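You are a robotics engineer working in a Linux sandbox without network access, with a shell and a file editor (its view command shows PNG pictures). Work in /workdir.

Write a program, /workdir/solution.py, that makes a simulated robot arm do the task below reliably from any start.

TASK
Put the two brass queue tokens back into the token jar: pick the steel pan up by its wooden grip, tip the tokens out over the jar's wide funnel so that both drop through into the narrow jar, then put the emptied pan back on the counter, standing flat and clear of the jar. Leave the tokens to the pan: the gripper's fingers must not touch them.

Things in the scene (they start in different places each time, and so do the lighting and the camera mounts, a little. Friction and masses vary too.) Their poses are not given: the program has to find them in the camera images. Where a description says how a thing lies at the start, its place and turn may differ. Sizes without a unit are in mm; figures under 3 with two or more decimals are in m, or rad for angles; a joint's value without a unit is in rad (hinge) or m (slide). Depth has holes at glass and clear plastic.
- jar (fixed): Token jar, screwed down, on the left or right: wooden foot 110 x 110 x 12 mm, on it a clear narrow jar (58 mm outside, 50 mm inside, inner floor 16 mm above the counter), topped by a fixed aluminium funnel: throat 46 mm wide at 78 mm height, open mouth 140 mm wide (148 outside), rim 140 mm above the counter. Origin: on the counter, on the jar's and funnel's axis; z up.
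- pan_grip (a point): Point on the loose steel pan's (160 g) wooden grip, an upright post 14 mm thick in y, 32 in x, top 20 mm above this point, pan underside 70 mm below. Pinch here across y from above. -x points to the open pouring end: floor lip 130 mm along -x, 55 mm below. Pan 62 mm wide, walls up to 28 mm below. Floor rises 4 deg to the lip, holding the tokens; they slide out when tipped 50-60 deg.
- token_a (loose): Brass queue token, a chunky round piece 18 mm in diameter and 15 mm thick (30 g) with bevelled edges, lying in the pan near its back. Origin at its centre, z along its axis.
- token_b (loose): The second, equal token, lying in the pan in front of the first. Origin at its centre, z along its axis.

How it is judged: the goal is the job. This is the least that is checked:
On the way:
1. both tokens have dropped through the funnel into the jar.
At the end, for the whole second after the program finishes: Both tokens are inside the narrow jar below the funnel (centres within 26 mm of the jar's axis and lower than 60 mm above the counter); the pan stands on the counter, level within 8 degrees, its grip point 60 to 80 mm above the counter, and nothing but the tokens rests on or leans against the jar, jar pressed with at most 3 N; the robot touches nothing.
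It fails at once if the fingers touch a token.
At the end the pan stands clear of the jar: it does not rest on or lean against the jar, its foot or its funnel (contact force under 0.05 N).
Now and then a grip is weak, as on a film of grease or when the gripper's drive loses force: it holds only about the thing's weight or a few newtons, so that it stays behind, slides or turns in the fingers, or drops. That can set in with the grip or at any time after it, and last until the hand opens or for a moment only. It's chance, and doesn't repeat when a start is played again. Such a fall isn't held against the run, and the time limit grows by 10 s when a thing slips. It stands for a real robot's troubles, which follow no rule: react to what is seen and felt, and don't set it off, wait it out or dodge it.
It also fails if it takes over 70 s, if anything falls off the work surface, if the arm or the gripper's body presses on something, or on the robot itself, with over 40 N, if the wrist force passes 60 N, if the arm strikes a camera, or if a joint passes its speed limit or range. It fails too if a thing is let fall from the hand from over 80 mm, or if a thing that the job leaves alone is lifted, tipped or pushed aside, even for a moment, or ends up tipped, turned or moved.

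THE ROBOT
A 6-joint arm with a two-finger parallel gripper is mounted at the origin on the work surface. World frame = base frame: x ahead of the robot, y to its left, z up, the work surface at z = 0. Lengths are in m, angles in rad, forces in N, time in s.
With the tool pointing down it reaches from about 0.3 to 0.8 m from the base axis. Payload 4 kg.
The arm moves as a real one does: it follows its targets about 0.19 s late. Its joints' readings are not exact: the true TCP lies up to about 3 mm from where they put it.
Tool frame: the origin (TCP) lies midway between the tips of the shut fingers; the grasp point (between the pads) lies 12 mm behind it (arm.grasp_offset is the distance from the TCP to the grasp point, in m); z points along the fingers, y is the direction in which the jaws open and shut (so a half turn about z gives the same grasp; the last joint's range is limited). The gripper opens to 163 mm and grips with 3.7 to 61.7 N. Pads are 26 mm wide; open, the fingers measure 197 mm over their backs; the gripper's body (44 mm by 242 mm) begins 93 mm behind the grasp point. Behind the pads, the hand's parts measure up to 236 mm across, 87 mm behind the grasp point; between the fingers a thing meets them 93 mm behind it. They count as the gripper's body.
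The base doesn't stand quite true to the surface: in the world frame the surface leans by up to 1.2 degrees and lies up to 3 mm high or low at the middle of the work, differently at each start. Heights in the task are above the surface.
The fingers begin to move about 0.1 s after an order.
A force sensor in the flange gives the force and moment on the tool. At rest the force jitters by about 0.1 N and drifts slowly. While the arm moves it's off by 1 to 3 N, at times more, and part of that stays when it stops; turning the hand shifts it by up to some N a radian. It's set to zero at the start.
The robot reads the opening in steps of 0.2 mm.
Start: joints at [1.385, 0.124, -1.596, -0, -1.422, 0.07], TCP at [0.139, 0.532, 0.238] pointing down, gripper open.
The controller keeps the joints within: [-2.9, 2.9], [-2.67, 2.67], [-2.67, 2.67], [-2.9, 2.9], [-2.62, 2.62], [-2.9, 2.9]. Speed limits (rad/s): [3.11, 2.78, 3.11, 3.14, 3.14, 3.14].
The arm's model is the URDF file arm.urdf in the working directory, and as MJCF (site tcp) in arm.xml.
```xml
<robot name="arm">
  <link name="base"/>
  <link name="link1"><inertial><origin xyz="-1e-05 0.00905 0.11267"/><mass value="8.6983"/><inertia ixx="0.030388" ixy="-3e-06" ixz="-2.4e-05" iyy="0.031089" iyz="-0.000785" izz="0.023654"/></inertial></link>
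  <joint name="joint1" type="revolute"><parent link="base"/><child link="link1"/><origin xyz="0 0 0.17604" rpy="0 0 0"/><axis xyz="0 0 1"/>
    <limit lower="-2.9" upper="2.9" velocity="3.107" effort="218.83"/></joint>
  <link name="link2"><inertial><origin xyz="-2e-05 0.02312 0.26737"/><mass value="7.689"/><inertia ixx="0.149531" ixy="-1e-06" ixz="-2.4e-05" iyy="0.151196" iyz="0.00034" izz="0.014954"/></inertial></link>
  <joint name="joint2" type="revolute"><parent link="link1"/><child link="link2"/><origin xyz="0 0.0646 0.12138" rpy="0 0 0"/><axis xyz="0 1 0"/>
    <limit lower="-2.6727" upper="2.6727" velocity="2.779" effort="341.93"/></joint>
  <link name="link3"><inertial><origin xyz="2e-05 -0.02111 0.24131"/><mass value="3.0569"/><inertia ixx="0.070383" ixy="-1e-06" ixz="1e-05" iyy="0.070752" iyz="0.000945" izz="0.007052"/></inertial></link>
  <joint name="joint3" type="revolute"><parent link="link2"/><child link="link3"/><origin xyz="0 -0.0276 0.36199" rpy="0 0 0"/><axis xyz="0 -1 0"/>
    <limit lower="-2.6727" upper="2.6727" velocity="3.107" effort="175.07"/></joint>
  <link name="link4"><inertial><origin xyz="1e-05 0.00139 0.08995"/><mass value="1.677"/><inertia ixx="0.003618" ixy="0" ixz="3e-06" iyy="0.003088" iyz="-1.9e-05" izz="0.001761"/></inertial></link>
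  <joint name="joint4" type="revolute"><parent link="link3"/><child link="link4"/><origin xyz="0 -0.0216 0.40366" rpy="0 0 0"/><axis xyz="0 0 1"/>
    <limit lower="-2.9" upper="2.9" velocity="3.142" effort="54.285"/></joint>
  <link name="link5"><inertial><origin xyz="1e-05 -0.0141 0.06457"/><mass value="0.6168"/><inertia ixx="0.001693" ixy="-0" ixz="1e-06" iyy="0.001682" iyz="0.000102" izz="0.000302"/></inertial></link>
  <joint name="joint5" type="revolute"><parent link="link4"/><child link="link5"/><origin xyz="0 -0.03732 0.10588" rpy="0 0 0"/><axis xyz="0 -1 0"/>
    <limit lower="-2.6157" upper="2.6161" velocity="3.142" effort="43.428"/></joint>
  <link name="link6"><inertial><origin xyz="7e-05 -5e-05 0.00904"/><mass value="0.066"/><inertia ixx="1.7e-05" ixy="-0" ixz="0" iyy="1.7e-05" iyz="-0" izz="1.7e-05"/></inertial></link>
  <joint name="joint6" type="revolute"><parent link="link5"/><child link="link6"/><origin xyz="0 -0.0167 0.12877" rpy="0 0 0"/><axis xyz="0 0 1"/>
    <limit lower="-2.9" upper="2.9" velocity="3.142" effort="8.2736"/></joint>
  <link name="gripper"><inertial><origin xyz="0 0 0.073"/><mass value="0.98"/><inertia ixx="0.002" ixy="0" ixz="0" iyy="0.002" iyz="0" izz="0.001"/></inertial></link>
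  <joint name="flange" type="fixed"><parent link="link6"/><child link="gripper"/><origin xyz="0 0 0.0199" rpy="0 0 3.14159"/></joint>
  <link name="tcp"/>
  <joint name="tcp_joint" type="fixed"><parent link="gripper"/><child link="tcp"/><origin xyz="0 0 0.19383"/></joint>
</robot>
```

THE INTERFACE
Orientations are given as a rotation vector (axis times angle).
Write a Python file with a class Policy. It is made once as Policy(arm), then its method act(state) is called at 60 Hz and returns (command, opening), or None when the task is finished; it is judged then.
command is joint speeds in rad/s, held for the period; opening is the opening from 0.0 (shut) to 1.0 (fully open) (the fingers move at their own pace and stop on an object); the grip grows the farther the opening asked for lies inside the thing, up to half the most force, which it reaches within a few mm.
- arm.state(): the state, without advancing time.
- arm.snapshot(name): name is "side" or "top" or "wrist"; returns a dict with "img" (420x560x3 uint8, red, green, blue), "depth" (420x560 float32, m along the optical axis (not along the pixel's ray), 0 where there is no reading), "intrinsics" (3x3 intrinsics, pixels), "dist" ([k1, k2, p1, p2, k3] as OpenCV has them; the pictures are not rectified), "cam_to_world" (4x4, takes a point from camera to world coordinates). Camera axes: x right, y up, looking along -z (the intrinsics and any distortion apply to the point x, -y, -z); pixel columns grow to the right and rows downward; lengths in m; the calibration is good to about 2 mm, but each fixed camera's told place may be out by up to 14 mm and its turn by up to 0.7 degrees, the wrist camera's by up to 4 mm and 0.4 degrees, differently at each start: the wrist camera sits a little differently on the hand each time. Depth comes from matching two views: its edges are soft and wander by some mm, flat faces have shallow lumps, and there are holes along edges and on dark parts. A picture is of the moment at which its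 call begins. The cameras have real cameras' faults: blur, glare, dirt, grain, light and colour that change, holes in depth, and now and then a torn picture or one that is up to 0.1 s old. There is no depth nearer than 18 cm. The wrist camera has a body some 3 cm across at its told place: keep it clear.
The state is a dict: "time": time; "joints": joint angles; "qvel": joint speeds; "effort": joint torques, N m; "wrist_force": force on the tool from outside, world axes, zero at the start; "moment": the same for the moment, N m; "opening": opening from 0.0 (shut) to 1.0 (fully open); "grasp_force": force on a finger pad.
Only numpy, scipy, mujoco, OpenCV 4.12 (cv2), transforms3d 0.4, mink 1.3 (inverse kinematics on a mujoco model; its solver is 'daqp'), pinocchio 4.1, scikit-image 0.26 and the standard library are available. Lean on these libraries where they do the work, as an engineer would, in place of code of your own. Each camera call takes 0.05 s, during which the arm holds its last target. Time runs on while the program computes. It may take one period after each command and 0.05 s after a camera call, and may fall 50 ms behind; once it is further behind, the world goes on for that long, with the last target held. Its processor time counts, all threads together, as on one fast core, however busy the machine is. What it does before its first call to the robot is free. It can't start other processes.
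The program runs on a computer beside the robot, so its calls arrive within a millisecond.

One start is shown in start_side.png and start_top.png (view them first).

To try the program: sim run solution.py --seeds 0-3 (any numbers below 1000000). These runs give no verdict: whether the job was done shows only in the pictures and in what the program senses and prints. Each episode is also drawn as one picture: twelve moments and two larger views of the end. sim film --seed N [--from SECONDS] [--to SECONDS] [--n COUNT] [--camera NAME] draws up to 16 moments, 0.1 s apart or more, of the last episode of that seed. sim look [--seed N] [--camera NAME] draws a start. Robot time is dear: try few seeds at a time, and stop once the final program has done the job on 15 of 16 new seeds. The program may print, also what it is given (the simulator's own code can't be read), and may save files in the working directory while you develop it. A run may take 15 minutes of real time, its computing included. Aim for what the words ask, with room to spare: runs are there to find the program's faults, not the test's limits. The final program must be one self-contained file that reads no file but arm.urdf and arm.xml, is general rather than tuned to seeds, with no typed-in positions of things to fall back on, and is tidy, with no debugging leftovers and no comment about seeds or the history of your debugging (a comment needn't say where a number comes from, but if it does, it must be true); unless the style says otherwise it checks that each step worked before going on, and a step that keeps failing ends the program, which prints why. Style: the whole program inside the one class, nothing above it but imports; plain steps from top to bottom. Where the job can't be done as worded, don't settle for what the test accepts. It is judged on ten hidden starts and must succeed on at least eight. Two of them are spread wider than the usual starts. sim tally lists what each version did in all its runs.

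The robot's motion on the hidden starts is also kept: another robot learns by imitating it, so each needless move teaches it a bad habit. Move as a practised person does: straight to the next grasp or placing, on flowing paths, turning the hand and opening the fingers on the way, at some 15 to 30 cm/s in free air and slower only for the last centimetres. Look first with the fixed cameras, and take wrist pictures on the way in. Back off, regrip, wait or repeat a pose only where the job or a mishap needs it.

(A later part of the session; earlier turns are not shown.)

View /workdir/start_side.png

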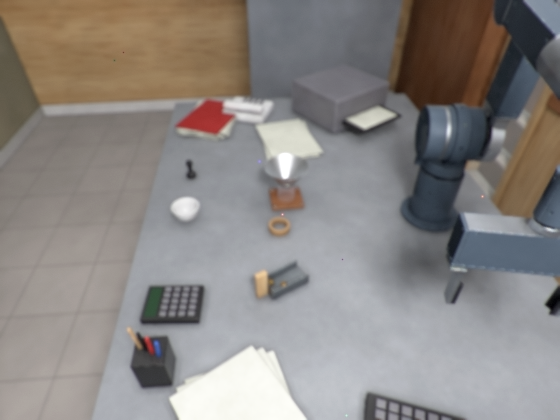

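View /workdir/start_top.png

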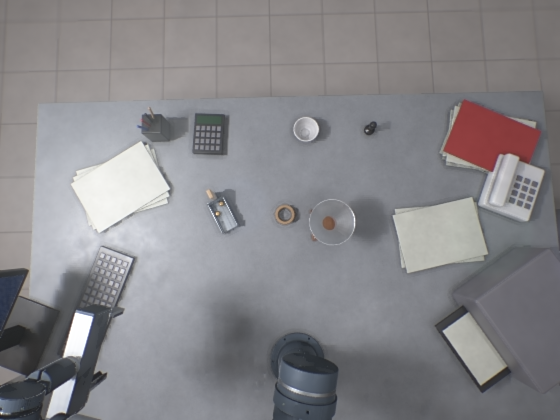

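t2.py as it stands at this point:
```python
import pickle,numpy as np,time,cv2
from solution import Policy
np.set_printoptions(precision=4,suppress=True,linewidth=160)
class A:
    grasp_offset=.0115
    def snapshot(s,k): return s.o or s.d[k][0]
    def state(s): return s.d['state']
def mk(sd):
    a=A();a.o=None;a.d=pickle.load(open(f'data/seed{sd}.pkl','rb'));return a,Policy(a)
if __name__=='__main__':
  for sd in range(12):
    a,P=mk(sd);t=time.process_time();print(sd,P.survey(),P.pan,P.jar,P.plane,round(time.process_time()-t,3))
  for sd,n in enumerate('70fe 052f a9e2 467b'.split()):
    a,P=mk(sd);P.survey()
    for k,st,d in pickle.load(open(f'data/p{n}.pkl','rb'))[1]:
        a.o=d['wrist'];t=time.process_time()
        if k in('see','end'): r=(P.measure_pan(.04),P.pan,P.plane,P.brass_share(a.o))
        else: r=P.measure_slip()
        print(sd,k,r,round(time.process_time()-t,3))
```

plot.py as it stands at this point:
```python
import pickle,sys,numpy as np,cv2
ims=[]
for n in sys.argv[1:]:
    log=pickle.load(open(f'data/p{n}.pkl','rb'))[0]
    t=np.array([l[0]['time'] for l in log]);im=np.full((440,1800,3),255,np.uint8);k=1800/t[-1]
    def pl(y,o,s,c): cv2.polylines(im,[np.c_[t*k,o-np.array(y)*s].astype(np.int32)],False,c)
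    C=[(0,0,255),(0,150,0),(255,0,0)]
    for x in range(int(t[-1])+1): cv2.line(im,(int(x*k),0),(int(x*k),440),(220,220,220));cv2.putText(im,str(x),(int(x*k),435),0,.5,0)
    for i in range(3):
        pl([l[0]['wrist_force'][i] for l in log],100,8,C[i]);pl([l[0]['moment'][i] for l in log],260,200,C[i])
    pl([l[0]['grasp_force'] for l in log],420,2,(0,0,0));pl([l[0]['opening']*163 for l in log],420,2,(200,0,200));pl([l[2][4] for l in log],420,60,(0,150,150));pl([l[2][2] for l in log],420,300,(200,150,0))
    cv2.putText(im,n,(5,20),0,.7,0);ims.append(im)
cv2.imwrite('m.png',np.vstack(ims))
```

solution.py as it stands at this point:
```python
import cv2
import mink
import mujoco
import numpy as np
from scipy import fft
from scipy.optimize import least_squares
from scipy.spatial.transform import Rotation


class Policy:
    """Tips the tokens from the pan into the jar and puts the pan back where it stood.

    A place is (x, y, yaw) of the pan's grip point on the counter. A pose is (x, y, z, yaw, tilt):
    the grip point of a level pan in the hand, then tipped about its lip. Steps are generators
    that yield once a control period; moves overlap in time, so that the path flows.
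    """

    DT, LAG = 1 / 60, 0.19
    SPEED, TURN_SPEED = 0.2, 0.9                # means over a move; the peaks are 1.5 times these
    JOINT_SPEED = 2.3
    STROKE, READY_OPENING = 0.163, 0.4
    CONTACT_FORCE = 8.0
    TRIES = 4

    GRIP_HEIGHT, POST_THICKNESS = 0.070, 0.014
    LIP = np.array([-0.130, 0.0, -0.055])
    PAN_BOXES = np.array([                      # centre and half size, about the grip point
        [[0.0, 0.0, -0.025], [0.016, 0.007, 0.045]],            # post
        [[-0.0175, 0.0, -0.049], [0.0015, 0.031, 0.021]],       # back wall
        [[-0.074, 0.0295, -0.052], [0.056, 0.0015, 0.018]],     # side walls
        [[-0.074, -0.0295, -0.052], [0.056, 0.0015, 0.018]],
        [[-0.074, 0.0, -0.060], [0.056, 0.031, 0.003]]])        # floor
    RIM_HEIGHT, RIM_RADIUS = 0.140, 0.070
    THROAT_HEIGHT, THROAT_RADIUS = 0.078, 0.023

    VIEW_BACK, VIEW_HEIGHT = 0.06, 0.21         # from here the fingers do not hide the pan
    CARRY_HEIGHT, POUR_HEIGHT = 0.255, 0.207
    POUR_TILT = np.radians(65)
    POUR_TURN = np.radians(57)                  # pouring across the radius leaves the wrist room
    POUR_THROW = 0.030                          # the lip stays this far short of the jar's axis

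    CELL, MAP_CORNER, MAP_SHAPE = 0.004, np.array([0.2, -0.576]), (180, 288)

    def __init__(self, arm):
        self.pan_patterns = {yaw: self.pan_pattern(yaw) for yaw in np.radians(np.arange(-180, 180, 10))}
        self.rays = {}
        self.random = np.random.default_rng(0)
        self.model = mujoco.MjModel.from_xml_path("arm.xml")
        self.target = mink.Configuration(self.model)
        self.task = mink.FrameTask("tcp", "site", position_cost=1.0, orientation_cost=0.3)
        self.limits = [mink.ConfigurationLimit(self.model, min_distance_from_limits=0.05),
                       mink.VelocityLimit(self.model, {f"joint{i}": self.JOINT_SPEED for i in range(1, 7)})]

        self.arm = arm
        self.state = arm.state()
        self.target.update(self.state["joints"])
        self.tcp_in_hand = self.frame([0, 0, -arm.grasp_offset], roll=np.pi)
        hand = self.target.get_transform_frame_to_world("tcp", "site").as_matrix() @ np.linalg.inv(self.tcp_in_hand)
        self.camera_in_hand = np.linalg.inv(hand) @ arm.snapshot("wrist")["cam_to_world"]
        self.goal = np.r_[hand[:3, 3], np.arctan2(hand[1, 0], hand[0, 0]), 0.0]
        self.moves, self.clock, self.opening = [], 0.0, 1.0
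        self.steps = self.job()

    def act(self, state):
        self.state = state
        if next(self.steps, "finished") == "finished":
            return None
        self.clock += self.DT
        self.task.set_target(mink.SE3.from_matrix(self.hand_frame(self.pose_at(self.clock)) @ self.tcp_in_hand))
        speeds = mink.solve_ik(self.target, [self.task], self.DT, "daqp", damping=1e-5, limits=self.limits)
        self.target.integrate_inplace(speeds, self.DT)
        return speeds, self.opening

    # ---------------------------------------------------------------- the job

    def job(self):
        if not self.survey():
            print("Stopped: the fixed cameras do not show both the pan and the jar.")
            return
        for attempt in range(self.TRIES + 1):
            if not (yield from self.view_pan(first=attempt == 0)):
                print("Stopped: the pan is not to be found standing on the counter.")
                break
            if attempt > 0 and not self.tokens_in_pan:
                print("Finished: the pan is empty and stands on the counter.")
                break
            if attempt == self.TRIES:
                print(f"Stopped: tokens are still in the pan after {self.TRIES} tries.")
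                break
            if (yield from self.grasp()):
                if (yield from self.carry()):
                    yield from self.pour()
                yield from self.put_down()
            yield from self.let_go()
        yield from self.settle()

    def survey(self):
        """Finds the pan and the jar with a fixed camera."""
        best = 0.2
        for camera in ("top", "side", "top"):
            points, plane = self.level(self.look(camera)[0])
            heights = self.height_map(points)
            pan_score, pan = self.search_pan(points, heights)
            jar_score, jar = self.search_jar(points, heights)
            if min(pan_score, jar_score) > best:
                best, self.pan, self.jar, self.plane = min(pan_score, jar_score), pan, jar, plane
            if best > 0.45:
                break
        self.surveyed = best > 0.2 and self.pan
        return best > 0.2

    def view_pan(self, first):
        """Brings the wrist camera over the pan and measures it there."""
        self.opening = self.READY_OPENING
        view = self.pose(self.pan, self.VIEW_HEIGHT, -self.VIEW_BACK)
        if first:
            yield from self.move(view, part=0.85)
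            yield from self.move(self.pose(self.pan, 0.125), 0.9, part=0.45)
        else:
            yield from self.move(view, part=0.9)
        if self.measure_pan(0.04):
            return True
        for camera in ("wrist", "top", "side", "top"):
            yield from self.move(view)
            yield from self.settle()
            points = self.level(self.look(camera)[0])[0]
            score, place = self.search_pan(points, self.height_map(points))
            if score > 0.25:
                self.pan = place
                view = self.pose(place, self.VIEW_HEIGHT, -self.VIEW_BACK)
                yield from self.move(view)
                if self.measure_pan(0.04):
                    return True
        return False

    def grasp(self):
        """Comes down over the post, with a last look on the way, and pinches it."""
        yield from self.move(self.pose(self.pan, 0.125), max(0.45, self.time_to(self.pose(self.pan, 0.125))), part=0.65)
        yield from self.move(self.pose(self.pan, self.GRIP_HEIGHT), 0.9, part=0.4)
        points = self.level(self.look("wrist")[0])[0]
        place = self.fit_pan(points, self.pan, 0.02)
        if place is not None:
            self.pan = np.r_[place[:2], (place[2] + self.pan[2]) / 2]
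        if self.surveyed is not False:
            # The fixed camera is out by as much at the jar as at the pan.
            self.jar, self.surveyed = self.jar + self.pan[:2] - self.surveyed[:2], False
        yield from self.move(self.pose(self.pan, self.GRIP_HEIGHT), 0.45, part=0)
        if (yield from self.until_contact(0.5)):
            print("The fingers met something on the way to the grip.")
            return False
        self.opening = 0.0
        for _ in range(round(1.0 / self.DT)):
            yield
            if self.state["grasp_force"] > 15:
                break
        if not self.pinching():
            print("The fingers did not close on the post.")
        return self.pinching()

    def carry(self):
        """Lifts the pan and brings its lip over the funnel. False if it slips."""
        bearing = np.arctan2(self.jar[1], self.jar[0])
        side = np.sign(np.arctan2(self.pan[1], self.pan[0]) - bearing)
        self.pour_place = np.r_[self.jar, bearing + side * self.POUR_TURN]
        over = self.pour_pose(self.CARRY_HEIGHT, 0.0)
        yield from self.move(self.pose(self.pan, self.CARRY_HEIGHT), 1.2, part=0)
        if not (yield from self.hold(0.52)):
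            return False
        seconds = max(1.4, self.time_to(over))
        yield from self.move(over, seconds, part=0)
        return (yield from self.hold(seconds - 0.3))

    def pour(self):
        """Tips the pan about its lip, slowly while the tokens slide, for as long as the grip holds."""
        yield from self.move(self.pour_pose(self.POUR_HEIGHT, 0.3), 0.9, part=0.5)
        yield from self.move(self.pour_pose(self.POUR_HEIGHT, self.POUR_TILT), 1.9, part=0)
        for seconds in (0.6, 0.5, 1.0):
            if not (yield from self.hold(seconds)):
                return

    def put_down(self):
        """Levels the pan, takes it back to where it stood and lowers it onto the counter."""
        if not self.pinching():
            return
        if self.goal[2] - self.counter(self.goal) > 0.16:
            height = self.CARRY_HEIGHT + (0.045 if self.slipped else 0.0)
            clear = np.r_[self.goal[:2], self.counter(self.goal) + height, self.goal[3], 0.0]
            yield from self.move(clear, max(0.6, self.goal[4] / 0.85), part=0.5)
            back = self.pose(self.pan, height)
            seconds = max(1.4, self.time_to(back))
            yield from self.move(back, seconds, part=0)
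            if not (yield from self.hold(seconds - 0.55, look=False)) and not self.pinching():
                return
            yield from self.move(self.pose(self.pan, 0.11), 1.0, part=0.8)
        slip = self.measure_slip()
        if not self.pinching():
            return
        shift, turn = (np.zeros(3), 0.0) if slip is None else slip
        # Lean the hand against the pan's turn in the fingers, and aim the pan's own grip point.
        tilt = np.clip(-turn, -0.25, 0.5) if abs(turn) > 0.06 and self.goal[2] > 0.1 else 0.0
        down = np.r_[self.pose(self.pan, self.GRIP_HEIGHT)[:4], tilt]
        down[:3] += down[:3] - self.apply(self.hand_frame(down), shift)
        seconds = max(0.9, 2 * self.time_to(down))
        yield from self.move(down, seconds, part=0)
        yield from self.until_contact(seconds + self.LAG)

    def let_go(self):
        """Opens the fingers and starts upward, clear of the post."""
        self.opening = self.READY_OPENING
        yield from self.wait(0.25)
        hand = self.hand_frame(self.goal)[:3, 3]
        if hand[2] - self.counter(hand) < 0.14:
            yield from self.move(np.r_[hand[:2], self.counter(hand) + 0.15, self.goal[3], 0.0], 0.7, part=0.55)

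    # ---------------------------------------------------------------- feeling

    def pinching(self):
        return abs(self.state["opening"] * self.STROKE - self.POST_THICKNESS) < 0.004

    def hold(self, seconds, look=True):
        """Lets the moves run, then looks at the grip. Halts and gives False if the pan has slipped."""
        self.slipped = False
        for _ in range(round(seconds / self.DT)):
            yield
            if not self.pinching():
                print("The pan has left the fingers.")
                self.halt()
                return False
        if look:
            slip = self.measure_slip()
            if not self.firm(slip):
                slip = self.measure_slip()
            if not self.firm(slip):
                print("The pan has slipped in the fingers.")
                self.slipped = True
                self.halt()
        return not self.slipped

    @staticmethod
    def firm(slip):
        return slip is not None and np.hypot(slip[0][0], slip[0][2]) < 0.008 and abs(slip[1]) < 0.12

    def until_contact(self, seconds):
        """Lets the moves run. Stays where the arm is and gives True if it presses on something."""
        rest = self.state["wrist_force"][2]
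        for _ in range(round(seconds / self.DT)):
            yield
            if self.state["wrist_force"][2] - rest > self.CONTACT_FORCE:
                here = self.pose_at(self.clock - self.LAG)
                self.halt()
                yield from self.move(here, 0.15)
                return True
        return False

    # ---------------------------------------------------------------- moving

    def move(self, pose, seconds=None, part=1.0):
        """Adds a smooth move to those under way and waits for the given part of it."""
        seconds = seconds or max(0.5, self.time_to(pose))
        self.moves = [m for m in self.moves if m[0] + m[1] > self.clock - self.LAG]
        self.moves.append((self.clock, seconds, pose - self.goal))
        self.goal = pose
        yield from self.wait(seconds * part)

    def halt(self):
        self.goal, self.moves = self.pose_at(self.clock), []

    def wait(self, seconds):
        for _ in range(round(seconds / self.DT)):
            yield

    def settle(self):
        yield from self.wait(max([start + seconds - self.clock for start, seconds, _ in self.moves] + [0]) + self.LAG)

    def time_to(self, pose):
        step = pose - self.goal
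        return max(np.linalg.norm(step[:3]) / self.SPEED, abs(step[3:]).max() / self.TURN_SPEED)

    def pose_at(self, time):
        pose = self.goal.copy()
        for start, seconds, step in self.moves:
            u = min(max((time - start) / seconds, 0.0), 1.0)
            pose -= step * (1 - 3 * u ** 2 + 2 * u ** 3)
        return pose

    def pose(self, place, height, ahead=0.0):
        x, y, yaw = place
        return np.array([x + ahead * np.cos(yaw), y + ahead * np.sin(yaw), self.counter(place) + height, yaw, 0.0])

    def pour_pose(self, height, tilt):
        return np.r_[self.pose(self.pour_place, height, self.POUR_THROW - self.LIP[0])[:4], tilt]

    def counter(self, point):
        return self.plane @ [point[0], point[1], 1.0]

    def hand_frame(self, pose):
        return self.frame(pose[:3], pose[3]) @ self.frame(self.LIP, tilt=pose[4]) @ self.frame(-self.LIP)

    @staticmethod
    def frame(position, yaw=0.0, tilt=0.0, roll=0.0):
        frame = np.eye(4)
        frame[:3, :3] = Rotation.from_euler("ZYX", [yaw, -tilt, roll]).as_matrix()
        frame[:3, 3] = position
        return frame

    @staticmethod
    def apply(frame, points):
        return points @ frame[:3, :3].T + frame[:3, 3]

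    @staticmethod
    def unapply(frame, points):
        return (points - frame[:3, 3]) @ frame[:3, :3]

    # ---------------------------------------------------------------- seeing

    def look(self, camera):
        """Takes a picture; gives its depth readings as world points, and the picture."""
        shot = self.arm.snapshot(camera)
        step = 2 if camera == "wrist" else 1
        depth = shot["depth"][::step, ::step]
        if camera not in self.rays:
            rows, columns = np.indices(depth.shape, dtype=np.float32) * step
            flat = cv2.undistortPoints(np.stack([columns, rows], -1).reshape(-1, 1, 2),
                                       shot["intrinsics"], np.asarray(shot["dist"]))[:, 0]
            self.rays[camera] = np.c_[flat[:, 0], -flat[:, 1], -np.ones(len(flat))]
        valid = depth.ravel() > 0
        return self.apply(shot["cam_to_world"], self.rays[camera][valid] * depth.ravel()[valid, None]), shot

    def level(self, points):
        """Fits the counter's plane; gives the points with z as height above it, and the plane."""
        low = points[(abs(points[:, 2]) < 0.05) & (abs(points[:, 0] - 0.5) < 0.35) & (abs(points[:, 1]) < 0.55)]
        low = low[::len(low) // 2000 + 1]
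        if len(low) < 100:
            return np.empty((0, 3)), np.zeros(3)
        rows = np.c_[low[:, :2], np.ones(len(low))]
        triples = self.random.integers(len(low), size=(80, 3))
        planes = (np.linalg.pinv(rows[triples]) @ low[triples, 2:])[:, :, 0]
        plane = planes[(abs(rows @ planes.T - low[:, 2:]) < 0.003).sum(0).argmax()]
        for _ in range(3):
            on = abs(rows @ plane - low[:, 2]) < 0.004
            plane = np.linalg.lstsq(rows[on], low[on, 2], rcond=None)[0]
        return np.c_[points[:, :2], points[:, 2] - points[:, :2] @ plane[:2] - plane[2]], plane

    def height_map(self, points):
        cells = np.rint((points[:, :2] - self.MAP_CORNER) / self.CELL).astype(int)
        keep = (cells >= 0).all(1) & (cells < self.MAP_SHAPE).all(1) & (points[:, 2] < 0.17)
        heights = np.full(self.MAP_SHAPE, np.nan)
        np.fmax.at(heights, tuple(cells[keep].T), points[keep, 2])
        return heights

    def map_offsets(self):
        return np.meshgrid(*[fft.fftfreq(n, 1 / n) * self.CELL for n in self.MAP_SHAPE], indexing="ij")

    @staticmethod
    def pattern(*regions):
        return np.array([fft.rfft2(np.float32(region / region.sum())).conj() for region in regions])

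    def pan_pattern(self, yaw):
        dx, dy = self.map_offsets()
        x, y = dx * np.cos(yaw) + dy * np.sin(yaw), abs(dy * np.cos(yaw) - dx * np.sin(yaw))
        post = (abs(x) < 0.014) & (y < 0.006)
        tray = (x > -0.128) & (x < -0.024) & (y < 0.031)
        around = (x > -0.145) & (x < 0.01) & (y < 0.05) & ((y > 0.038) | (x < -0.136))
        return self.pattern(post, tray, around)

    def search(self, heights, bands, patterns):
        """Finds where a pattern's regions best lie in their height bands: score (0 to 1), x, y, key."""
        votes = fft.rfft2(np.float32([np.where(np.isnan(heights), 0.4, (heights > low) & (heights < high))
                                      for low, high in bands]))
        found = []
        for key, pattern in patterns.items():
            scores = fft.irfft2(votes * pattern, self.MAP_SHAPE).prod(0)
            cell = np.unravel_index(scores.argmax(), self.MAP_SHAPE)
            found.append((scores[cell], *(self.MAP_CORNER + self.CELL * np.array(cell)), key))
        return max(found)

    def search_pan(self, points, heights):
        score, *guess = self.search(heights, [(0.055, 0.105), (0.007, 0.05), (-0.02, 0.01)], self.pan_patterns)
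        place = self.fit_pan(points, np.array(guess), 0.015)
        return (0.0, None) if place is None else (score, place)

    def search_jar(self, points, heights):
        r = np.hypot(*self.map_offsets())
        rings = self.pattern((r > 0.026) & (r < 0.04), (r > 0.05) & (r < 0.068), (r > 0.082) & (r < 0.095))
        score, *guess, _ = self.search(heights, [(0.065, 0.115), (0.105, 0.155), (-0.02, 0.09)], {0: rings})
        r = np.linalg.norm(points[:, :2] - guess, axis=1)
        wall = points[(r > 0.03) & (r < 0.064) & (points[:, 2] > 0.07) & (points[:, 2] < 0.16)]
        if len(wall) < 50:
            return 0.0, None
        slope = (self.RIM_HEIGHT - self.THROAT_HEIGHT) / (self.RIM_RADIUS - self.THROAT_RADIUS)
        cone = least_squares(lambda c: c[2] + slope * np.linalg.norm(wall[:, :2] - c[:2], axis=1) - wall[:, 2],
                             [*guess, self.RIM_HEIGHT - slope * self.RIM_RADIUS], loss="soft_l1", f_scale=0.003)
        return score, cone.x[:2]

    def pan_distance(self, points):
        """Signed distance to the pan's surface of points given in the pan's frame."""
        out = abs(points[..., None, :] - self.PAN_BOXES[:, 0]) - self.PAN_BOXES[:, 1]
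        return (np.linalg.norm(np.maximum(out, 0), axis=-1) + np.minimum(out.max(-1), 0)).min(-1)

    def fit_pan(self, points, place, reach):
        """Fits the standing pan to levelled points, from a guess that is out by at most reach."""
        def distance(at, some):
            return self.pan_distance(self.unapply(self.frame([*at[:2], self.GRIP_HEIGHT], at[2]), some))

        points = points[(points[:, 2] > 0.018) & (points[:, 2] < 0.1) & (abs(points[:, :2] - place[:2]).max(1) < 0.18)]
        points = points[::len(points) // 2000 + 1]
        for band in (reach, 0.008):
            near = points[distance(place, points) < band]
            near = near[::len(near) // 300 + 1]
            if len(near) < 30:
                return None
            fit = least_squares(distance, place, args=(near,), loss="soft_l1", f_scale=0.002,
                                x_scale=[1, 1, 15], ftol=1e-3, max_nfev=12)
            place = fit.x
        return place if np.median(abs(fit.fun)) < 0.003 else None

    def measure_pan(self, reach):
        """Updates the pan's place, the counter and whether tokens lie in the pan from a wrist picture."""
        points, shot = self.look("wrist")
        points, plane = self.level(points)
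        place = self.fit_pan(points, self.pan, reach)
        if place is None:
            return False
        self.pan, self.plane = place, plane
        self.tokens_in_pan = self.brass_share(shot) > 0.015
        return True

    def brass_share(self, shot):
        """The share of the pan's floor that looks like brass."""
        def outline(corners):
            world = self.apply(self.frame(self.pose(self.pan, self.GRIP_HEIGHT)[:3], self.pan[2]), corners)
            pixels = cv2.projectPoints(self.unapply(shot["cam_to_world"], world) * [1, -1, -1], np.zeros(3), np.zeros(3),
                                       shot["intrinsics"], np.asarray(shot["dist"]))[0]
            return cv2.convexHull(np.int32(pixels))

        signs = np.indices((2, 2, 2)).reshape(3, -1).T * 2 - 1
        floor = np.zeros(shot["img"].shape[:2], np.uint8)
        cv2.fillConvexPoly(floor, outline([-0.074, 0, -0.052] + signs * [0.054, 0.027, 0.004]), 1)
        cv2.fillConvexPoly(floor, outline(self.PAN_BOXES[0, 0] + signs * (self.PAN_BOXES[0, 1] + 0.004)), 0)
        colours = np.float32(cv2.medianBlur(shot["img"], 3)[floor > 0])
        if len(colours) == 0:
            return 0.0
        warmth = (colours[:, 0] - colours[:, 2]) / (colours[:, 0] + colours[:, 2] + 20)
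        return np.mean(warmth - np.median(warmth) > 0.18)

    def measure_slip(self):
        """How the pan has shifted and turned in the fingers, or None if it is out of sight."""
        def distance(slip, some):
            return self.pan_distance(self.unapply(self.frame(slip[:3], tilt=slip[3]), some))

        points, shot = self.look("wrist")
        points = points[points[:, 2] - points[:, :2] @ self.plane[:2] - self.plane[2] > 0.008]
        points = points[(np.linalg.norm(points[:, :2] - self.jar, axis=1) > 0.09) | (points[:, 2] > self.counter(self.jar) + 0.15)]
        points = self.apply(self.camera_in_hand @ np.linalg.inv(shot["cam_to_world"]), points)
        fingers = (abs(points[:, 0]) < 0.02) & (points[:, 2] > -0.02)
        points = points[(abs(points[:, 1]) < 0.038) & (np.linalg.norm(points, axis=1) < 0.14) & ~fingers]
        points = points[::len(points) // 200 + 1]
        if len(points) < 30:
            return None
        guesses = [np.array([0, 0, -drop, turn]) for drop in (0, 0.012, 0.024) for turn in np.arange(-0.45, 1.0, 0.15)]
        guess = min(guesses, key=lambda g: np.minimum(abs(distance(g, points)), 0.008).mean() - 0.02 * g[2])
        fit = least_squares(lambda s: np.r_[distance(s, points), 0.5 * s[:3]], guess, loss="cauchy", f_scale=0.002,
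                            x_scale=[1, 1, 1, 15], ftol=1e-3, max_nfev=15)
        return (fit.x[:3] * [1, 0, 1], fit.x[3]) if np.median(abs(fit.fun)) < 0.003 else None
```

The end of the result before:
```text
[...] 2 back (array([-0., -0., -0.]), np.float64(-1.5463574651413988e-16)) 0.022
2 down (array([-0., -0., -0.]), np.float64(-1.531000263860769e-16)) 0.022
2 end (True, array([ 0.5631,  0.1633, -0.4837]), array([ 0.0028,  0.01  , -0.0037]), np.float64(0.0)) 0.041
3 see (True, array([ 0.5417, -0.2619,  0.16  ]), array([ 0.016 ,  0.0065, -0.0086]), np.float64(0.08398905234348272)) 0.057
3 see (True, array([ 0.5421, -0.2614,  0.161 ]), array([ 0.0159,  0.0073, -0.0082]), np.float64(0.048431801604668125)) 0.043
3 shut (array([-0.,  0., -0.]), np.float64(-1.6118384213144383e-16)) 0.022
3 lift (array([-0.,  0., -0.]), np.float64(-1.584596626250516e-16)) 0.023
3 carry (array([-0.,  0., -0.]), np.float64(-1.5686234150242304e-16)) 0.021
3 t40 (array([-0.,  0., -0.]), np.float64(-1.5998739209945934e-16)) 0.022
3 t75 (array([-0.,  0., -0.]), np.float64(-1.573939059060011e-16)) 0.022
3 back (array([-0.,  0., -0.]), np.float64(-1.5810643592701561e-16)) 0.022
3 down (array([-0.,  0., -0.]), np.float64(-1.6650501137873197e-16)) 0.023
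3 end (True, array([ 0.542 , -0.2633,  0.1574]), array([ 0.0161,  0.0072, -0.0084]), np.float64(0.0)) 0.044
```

```bash
cd /workdir; python - <<'E'
s=open('solution.py').read()
old=s[s.index("        fit = least_squares(lambda s: np.r_[distance(s, points)"):]
s=s.replace(old,'''        fit = least_squares(lambda d: np.r_[distance(guess + d, points), 0.5 * d[:3]], np.zeros(4), loss="cauchy",
                            f_scale=0.002, x_scale=[0.005, 0.005, 0.005, 0.08], ftol=1e-2, max_nfev=12)
        slip = guess + fit.x
        return (slip[:3] * [1, 0, 1], slip[3]) if np.median(abs(fit.fun)) < 0.003 else None
''').replace("self.brass_share(shot) > 0.015","self.brass_share(shot) > 0.01")
open('solution.py','w').write(s)
E
OMP_NUM_THREADS=1 OPENBLAS_NUM_THREADS=1 python t2.py | grep -v -e True
cat > dev_t.py <<'E'
import sys; sys.path.insert(0,'/workdir')
import numpy as np, pickle, uuid
import solution
np.set_printoptions(precision=3,suppress=True,linewidth=160)
INJ=None
class Policy(solution.Policy):
    def __init__(s,arm):
        s.log=[];s.pics=[];s.n=uuid.uuid4().hex[:4];s.t0=None;s.done=False;super().__init__(arm);print('id',s.n)
    def look(s,c):
        r=super().look(c);s.pics.append((c,s.state,{c:r[1]}));return r
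    def measure_slip(s):
        r=super().measure_slip();print('%.1f slip'%s.state['time'],None if r is None else (np.round(r[0]*1000,1),round(float(np.degrees(r[1])),1)));return r
    def brass_share(s,shot):
        r=super().brass_share(shot);print('%.1f brass %.3f'%(s.state['time'],r),s.pan);return r
    def act(s,st):
        r=super().act(st)
        if r is None:
            s.pics.append(('end',st,{c:s.arm.snapshot(c) for c in('top',)}))
            pickle.dump((s.log,s.pics),open(f'data/p{s.n}.pkl','wb'));return
        s.log.append((st,s.target.q.copy(),s.pose_at(s.clock)))
        if INJ and not s.done:
            if s.t0 is None and INJ[0](s,st): s.t0=st['time'];print('inject at',round(s.t0,2))
            if s.t0 is not None:
                if r[1]>.2 or st['time']>s.t0+INJ[1]: s.done=True
                else: r=(r[0],INJ[2]/163)
        return r
E
cp dev_t.py dev.py; sim run dev.py --seeds 4-9
```

```text
0 shut (array([-0.0004, -0.    , -0.0013]), np.float64(4.546492189448512e-05)) 0.03
0 lift (array([-0.0003, -0.    , -0.0018]), np.float64(-0.0021687236261609764)) 0.033
0 carry (array([-0.0005, -0.    , -0.0019]), np.float64(0.001958196327168303)) 0.028
0 t40 (array([-0.0004, -0.    , -0.0015]), np.float64(-0.0026006286638733055)) 0.029
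0 t75 (array([-0.0003, -0.    , -0.0013]), np.float64(-0.008641066149181125)) 0.031
0 back (array([-0.0003, -0.    , -0.0013]), np.float64(-0.00392820210359385)) 0.026
0 down (array([-0.0004, -0.    , -0.0012]), np.float64(-0.005542099072378471)) 0.026
1 shut (array([-0.0003,  0.    , -0.0008]), np.float64(-0.005754965779825308)) 0.025
1 lift (array([ 0.0002,  0.    , -0.0014]), np.float64(-0.014901963508628557)) 0.028
1 carry (array([-0.0002,  0.    , -0.0009]), np.float64(-0.006880196070375459)) 0.031
1 t40 (array([ 0.0001,  0.    , -0.0008]), np.float64(-0.012726216134534063)) 0.024
1 t75 (array([-0.0003,  0.    , -0.    ]), np.float64(-0.008362916968144592)) 0.028
1 back (array([ 0.0001,  0.    , -0.0011]), np.float64(-0.01907193177763347)) 0.024
1 down (array([-0.0001,  0.    , -0.0006]), np.float64(-0.011078310574115948)) 0.026
2 shut (array([-0.0007, -0.    , -0.0016]), np.float64(-0.009749940771399748)) 0.028
2 lift (array([-0.0005, -0.    , -0.0012]), np.float64(-0.006520703299795726)) 0.03
2 carry (array([-0.0007, -0.    , -0.0017]), np.float64(-0.006523815828649532)) 0.031
2 t40 (array([-0.0009, -0.    , -0.0013]), np.float64(-0.0005526371786805692)) 0.029
2 t75 (array([-0.0009, -0.    , -0.0014]), np.float64(-0.007370706495957686)) 0.034
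2 back (array([-0.0004, -0.    , -0.0018]), np.float64(-0.015977186662608073)) 0.031
2 down (array([-0.0007, -0.    , -0.0015]), np.float64(-0.009287513991043663)) 0.036
3 shut (array([-0.0013, -0.    , -0.0013]), np.float64(0.021239910003593567)) 0.031
3 lift (array([-0.0013, -0.    , -0.0018]), np.float64(0.020402006544451238)) 0.038
3 carry (array([-0.0015, -0.    , -0.0017]), np.float64(0.02473764295076397)) 0.03
3 t40 (array([-0.0015, -0.    , -0.0014]), np.float64(0.022774140346002347)) 0.033
3 t75 (array([-0.0016, -0.    , -0.0014]), np.float64(0.02499978807632253)) 0.033
3 back (array([-0.0012, -0.    , -0.0018]), np.float64(0.01721861582963748)) 0.033
3 down (array([-0.0014, -0.    , -0.0018]), np.float64(0.01810578961638478)) 0.034
seed 4: ran (16.31 s, 0.11 s of it while the program computed)
  peaks (forces smoothed over 0.04 s; joint_speed as a share of its limit): {'wrist_N': 3.78, 'joint_speed': 0.46}
  printed:
    id d121
    2.9 brass 0.074 [ 0.609  0.141 -0.392]
    5.1 slip (array([ 0.1, -0. , -2. ]), -0.3)
    6.8 slip (array([ 0.4, -0. , -1.7]), -0.9)
    7.9 slip (array([ 0.2, -0. , -1.5]), -0.4)
    8.5 slip (array([ 0.3, -0. , -2. ]), -0.9)
    9.5 slip (array([ 0.2, -0. , -1.8]), -0.8)
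    12.5 slip (array([ 0.1, -0. , -1.8]), -0.4)
    14.7 brass 0.000 [ 0.61   0.14  -0.377]
    Finished: the pan is empty and stands on the counter.
seed 5: ran (17.11 s, 0.09 s of it while the program computed)
  peaks (forces smoothed over 0.04 s; joint_speed as a share of its limit): {'wrist_N': 5.94, 'joint_speed': 0.49}
  printed:
    id 99e1
    3.6 brass 0.090 [ 0.467 -0.152 -0.224]
    5.8 slip (array([-1.3, -0. , -1.8]), -0.2)
    7.6 slip (array([-1.8, -0. , -1.5]), 0.4)
    8.7 slip (array([-1.5, -0. , -1.3]), 0.1)
    9.2 slip (array([-1.2, -0. , -1.3]), -0.3)
    10.3 slip (array([-1.1, -0. , -1.5]), -0.3)
    13.3 slip (array([-1. , -0. , -1.5]), -0.3)
    15.5 brass 0.000 [ 0.469 -0.154 -0.241]
    Finished: the pan is empty and stands on the counter.
seed 6: ran (15.79 s, 0.11 s of it while the program computed)
  peaks (forces smoothed over 0.04 s; joint_speed as a share of its limit): {'wrist_N': 3.67, 'joint_speed': 0.47}
  printed:
    id 0400
    3.2 brass 0.066 [ 0.68   0.145 -0.036]
    5.4 slip (array([-0.5, -0. , -1.7]), -0.7)
    6.7 slip (array([-0.4, -0. , -1.6]), -1.0)
    7.8 slip (array([-0.7, -0. , -3.5]), 1.1)
    8.4 slip (array([-0.8, -0. , -3.6]), 0.9)
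    9.4 slip (array([-1.2, -0. , -3.1]), 1.4)
    11.9 slip (array([-0.7, -0. , -3.7]), 0.9)
    14.2 brass 0.000 [ 0.681  0.143 -0.037]
    Finished: the pan is empty and stands on the counter.
seed 7: ran (17.61 s, 0.09 s of it while the program computed)
  peaks (forces smoothed over 0.04 s; joint_speed as a share of its limit): {'wrist_N': 4.4, 'joint_speed': 0.49}
  printed:
    id efa8
    3.9 brass 0.082 [ 0.45  -0.236 -0.697]
    6.1 slip (array([-0.4,  0. , -2.2]), -0.6)
    8.0 slip (array([-0.7,  0. , -1.7]), -0.2)
    9.1 slip (array([-0.3,  0. , -1.7]), -0.8)
    9.6 slip (array([-0.3,  0. , -1.7]), -0.8)
    10.7 slip (array([-0.5,  0. , -1.3]), -0.5)
    13.8 slip (array([-0.3,  0. , -1.3]), -0.8)
    16.0 brass 0.000 [ 0.451 -0.236 -0.695]
    Finished: the pan is empty and stands on the counter.
seed 8: ran (15.13 s, 0.05 s of it while the program computed)
  peaks (forces smoothed over 0.04 s; joint_speed as a share of its limit): {'wrist_N': 3.55, 'joint_speed': 0.47}
  printed:
    id bd2a
    2.3 brass 0.078 [0.522 0.316 0.591]
    4.5 slip (array([-0.7, -0. , -3.1]), 2.7)
    6.0 slip (array([-0.5,  0. , -3. ]), 2.3)
    7.0 slip (array([-0.2,  0. , -2.7]), 2.1)
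    7.6 slip (array([-0.4,  0. , -2.8]), 2.1)
    8.7 slip (array([-0.2,  0. , -3.1]), 1.9)
    11.3 slip (array([ 0.3,  0. , -3.7]), 1.4)
    13.5 brass 0.000 [0.524 0.317 0.586]
    Finished: the pan is empty and stands on the counter.
seed 9: ran (17.03 s)
  peaks (forces smoothed over 0.04 s; joint_speed as a share of its limit): {'wrist_N': 3.39, 'joint_speed': 0.49}
  printed:
    id 5f30
    3.8 brass 0.052 [ 0.555 -0.14   0.462]
    6.0 slip (array([-0.9, -0. , -2.6]), -0.8)
    7.7 slip (array([-0.6, -0. , -2.9]), -1.2)
    8.8 slip (array([-0.8, -0. , -2.4]), -0.7)
    9.3 slip (array([-0.9, -0. , -2.5]), -1.0)
    10.3 slip (array([-0.9, -0. , -2.5]), -1.1)
    13.2 slip (array([-0.8, -0. , -2.2]), -1.0)
    15.4 brass 0.000 [ 0.557 -0.143  0.473]
    Finished: the pan is empty and stands on the counter.
seed 4 drawn, picture: /workdir/pics/film_31_4.png
seed 5 drawn, picture: /workdir/pics/film_31_5.png
seed 6 drawn, picture: /workdir/pics/film_31_6.png
seed 7 drawn, picture: /workdir/pics/film_31_7.png
seed 8 drawn, picture: /workdir/pics/film_31_8.png
seed 9 drawn, picture: /workdir/pics/film_31_9.png
6 run
```

```bash
cd /workdir; cat > ends.py <<'E'
import sys,cv2,numpy as np,pickle
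from t2 import *
ims=[]
for n in sys.argv[1:]:
    log,pics=pickle.load(open(f'data/p{n}.pkl','rb'))
    a,P=mk(0);a.o=pics[0][2]['top'];pts,_=P.level(P.look('top')[0]);j=P.search_jar(pts,P.height_map(pts))[1]
    s=a.o;p=P.unapply(s['cam_to_world'],np.array([[*j,.09]]))*[1,-1,-1]
    u,v=cv2.projectPoints(p,np.zeros(3),np.zeros(3),s['intrinsics'],np.array(s['dist']))[0].ravel().astype(int)
    r=[cv2.resize(x[2]['top']['img'][v-20:v+20,u-20:u+20,::-1],(240,240),interpolation=cv2.INTER_CUBIC) for x in (pics[0],pics[-1])]
    im=np.vstack(r);cv2.putText(im,n,(3,16),0,.6,(0,0,255),2);ims.append(im)
while len(ims)%8 and len(ims)>8: ims.append(ims[0]*0)
cv2.imwrite('m2.png',np.vstack([np.hstack(ims[i:i+8]) for i in range(0,len(ims),8)]))
E
python ends.py d121 99e1 0400 efa8 bd2a 5f30; python plot.py 0400 bd2a efa8
```

View /workdir/m2.png

View /workdir/m.png

View /workdir/pics/film_31_7.png

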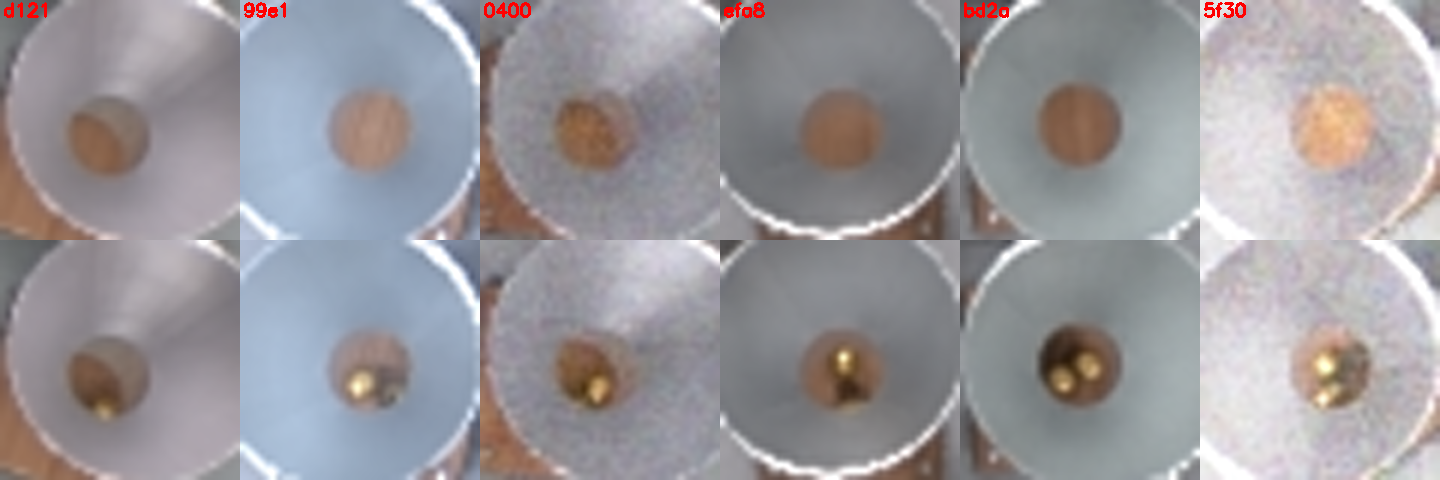

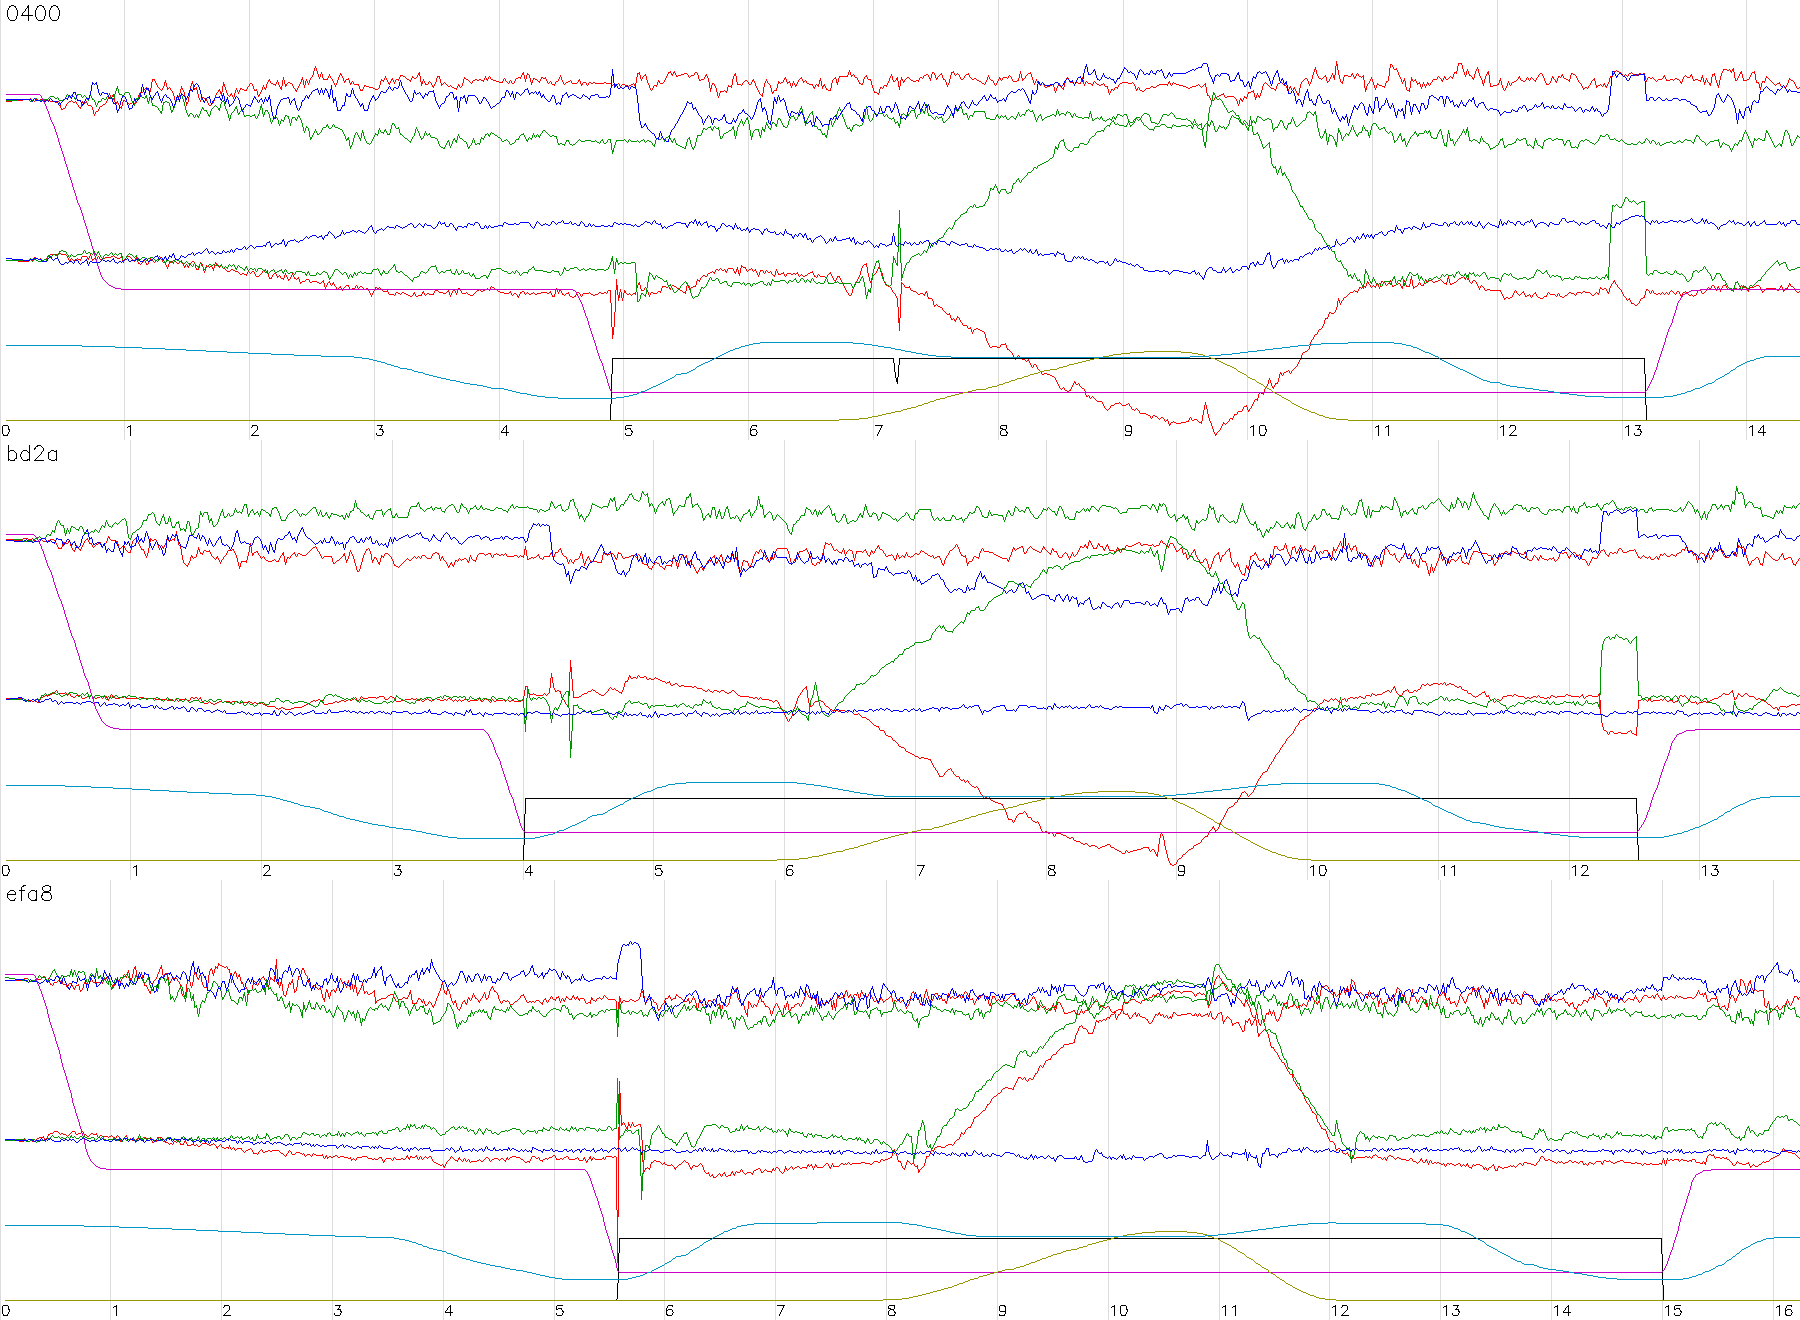

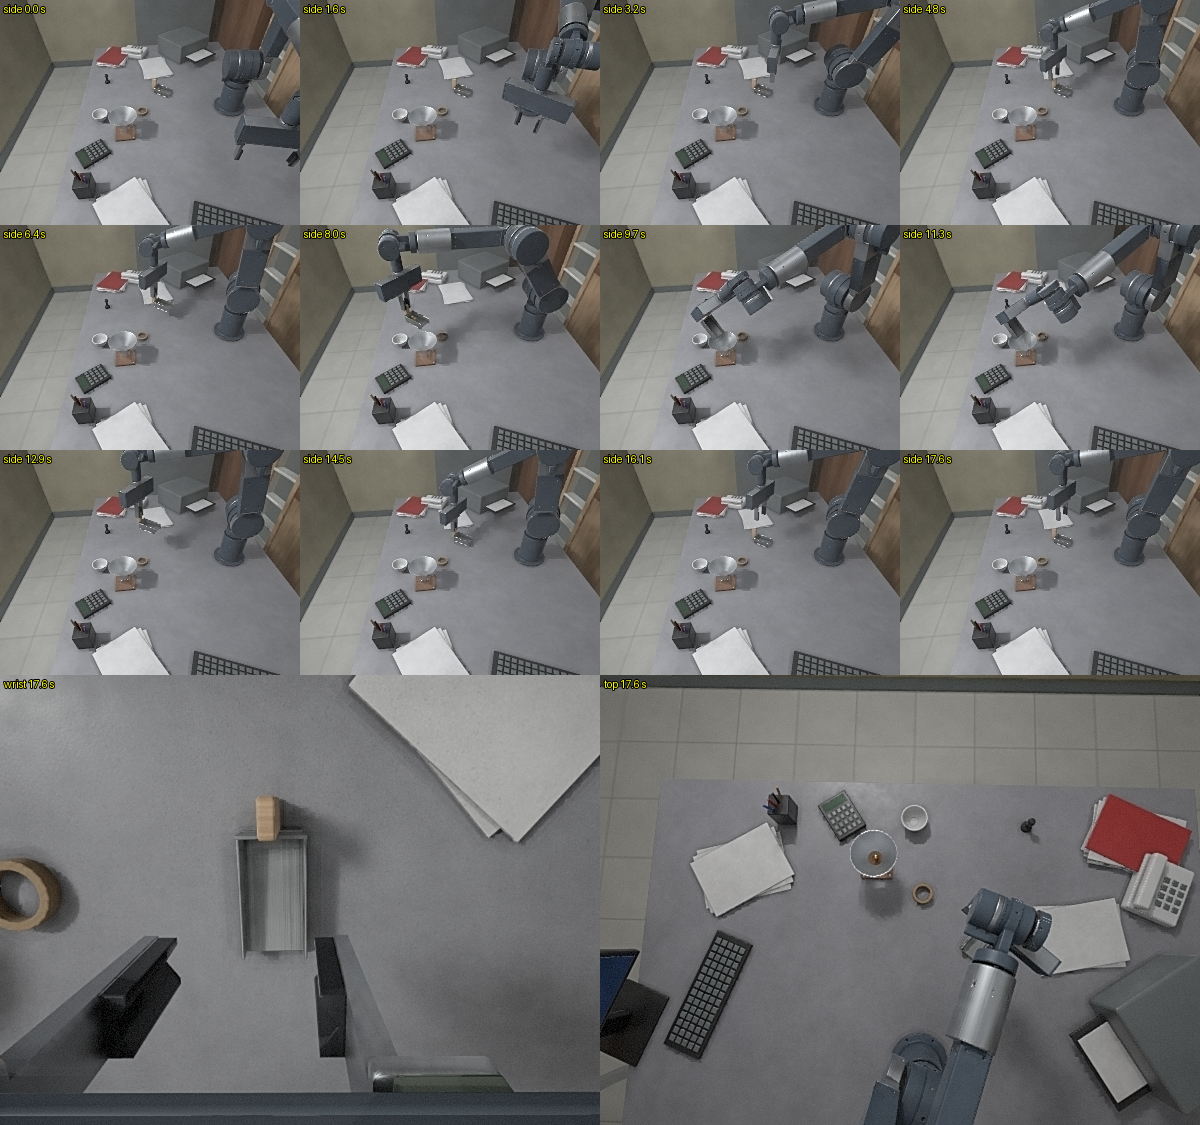

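```bash
cd /workdir; cat > inj.sh <<'E'
# name, condition, seconds, opening mm, seeds
sed "s/^INJ=None/INJ=(lambda s,st:$2,$3,$4)/" dev_t.py > dev_$1.py; echo "=== $1"; sim run dev_$1.py --seeds $5 | grep -v -e printed
E
sh inj.sh lift "st['grasp_force']>20" 99 13.8 1
sh inj.sh carry "st['grasp_force']>20 and s.pose_at(s.clock)[2]>.23" 99 13.8 2
sh inj.sh pour "s.pose_at(s.clock)[4]>.25" 99 13.8 3
```

```text
=== lift
seed 1: ran (16.13 s)
  peaks (forces smoothed over 0.04 s; joint_speed as a share of its limit): {'wrist_N': 3.52, 'joint_speed': 0.51}
    id 5faa
    3.7 brass 0.083 [ 0.567 -0.123  0.344]
    inject at 5.38
    5.9 slip (array([-0. ,  0. , -0.6]), -0.7)
    7.1 slip (array([ 0.1,  0. , -0.8]), -1.0)
    8.2 slip (array([-0. ,  0. , -1.1]), -1.0)
    8.8 slip (array([-0.2,  0. , -0.8]), -0.9)
    9.8 slip (array([-0.5,  0. , -0.3]), -0.4)
    12.3 slip (array([-0.5,  0. , -0.5]), -0.4)
    14.5 brass 0.000 [ 0.566 -0.12   0.371]
    Finished: the pan is empty and stands on the counter.
seed 1 drawn, picture: /workdir/pics/film_32_1.png
1 run
=== carry
seed 2: ran (15.0 s)
  peaks (forces smoothed over 0.04 s; joint_speed as a share of its limit): {'wrist_N': 3.97, 'joint_speed': 0.55}
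    id 7d11
    2.7 brass 0.069 [ 0.563  0.164 -0.472]
    4.9 slip (array([-0.7, -0. , -1.7]), -0.5)
    inject at 5.32
    6.0 slip (array([-0.6, -0. , -1.9]), -0.4)
    7.2 slip (array([-0.6, -0. , -1.7]), -0.5)
    7.7 slip (array([-0.7, -0. , -1.4]), -0.4)
    8.8 slip (array([-0.6, -0. , -1.4]), -0.6)
    11.2 slip (array([-0.2, -0. , -2.1]), -1.0)
    13.4 brass 0.000 [ 0.563  0.163 -0.485]
    Finished: the pan is empty and stands on the counter.
seed 2 drawn, picture: /workdir/pics/film_33_2.png
1 run
=== pour
seed 3: ran (16.77 s, 0.09 s of it while the program computed)
  peaks (forces smoothed over 0.04 s; joint_speed as a share of its limit): {'wrist_N': 3.42, 'joint_speed': 0.54}
    id 595a
    4.3 brass 0.081 [ 0.541 -0.262  0.156]
    6.5 slip (array([-1.5, -0. , -1.6]), 1.2)
    7.8 slip (array([-1.5, -0. , -2. ]), 1.1)
    inject at 8.44
    8.9 slip (array([-1.9, -0. , -1.5]), 1.7)
    9.4 slip (array([-1.4, -0. , -1.9]), 0.8)
    10.5 slip (array([-1.5, -0. , -1.7]), 1.2)
    12.9 slip (array([-1.7, -0. , -1.8]), 1.2)
    15.1 brass 0.000 [ 0.543 -0.263  0.155]
    Finished: the pan is empty and stands on the counter.
seed 3 drawn, picture: /workdir/pics/film_34_3.png
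1 run
```

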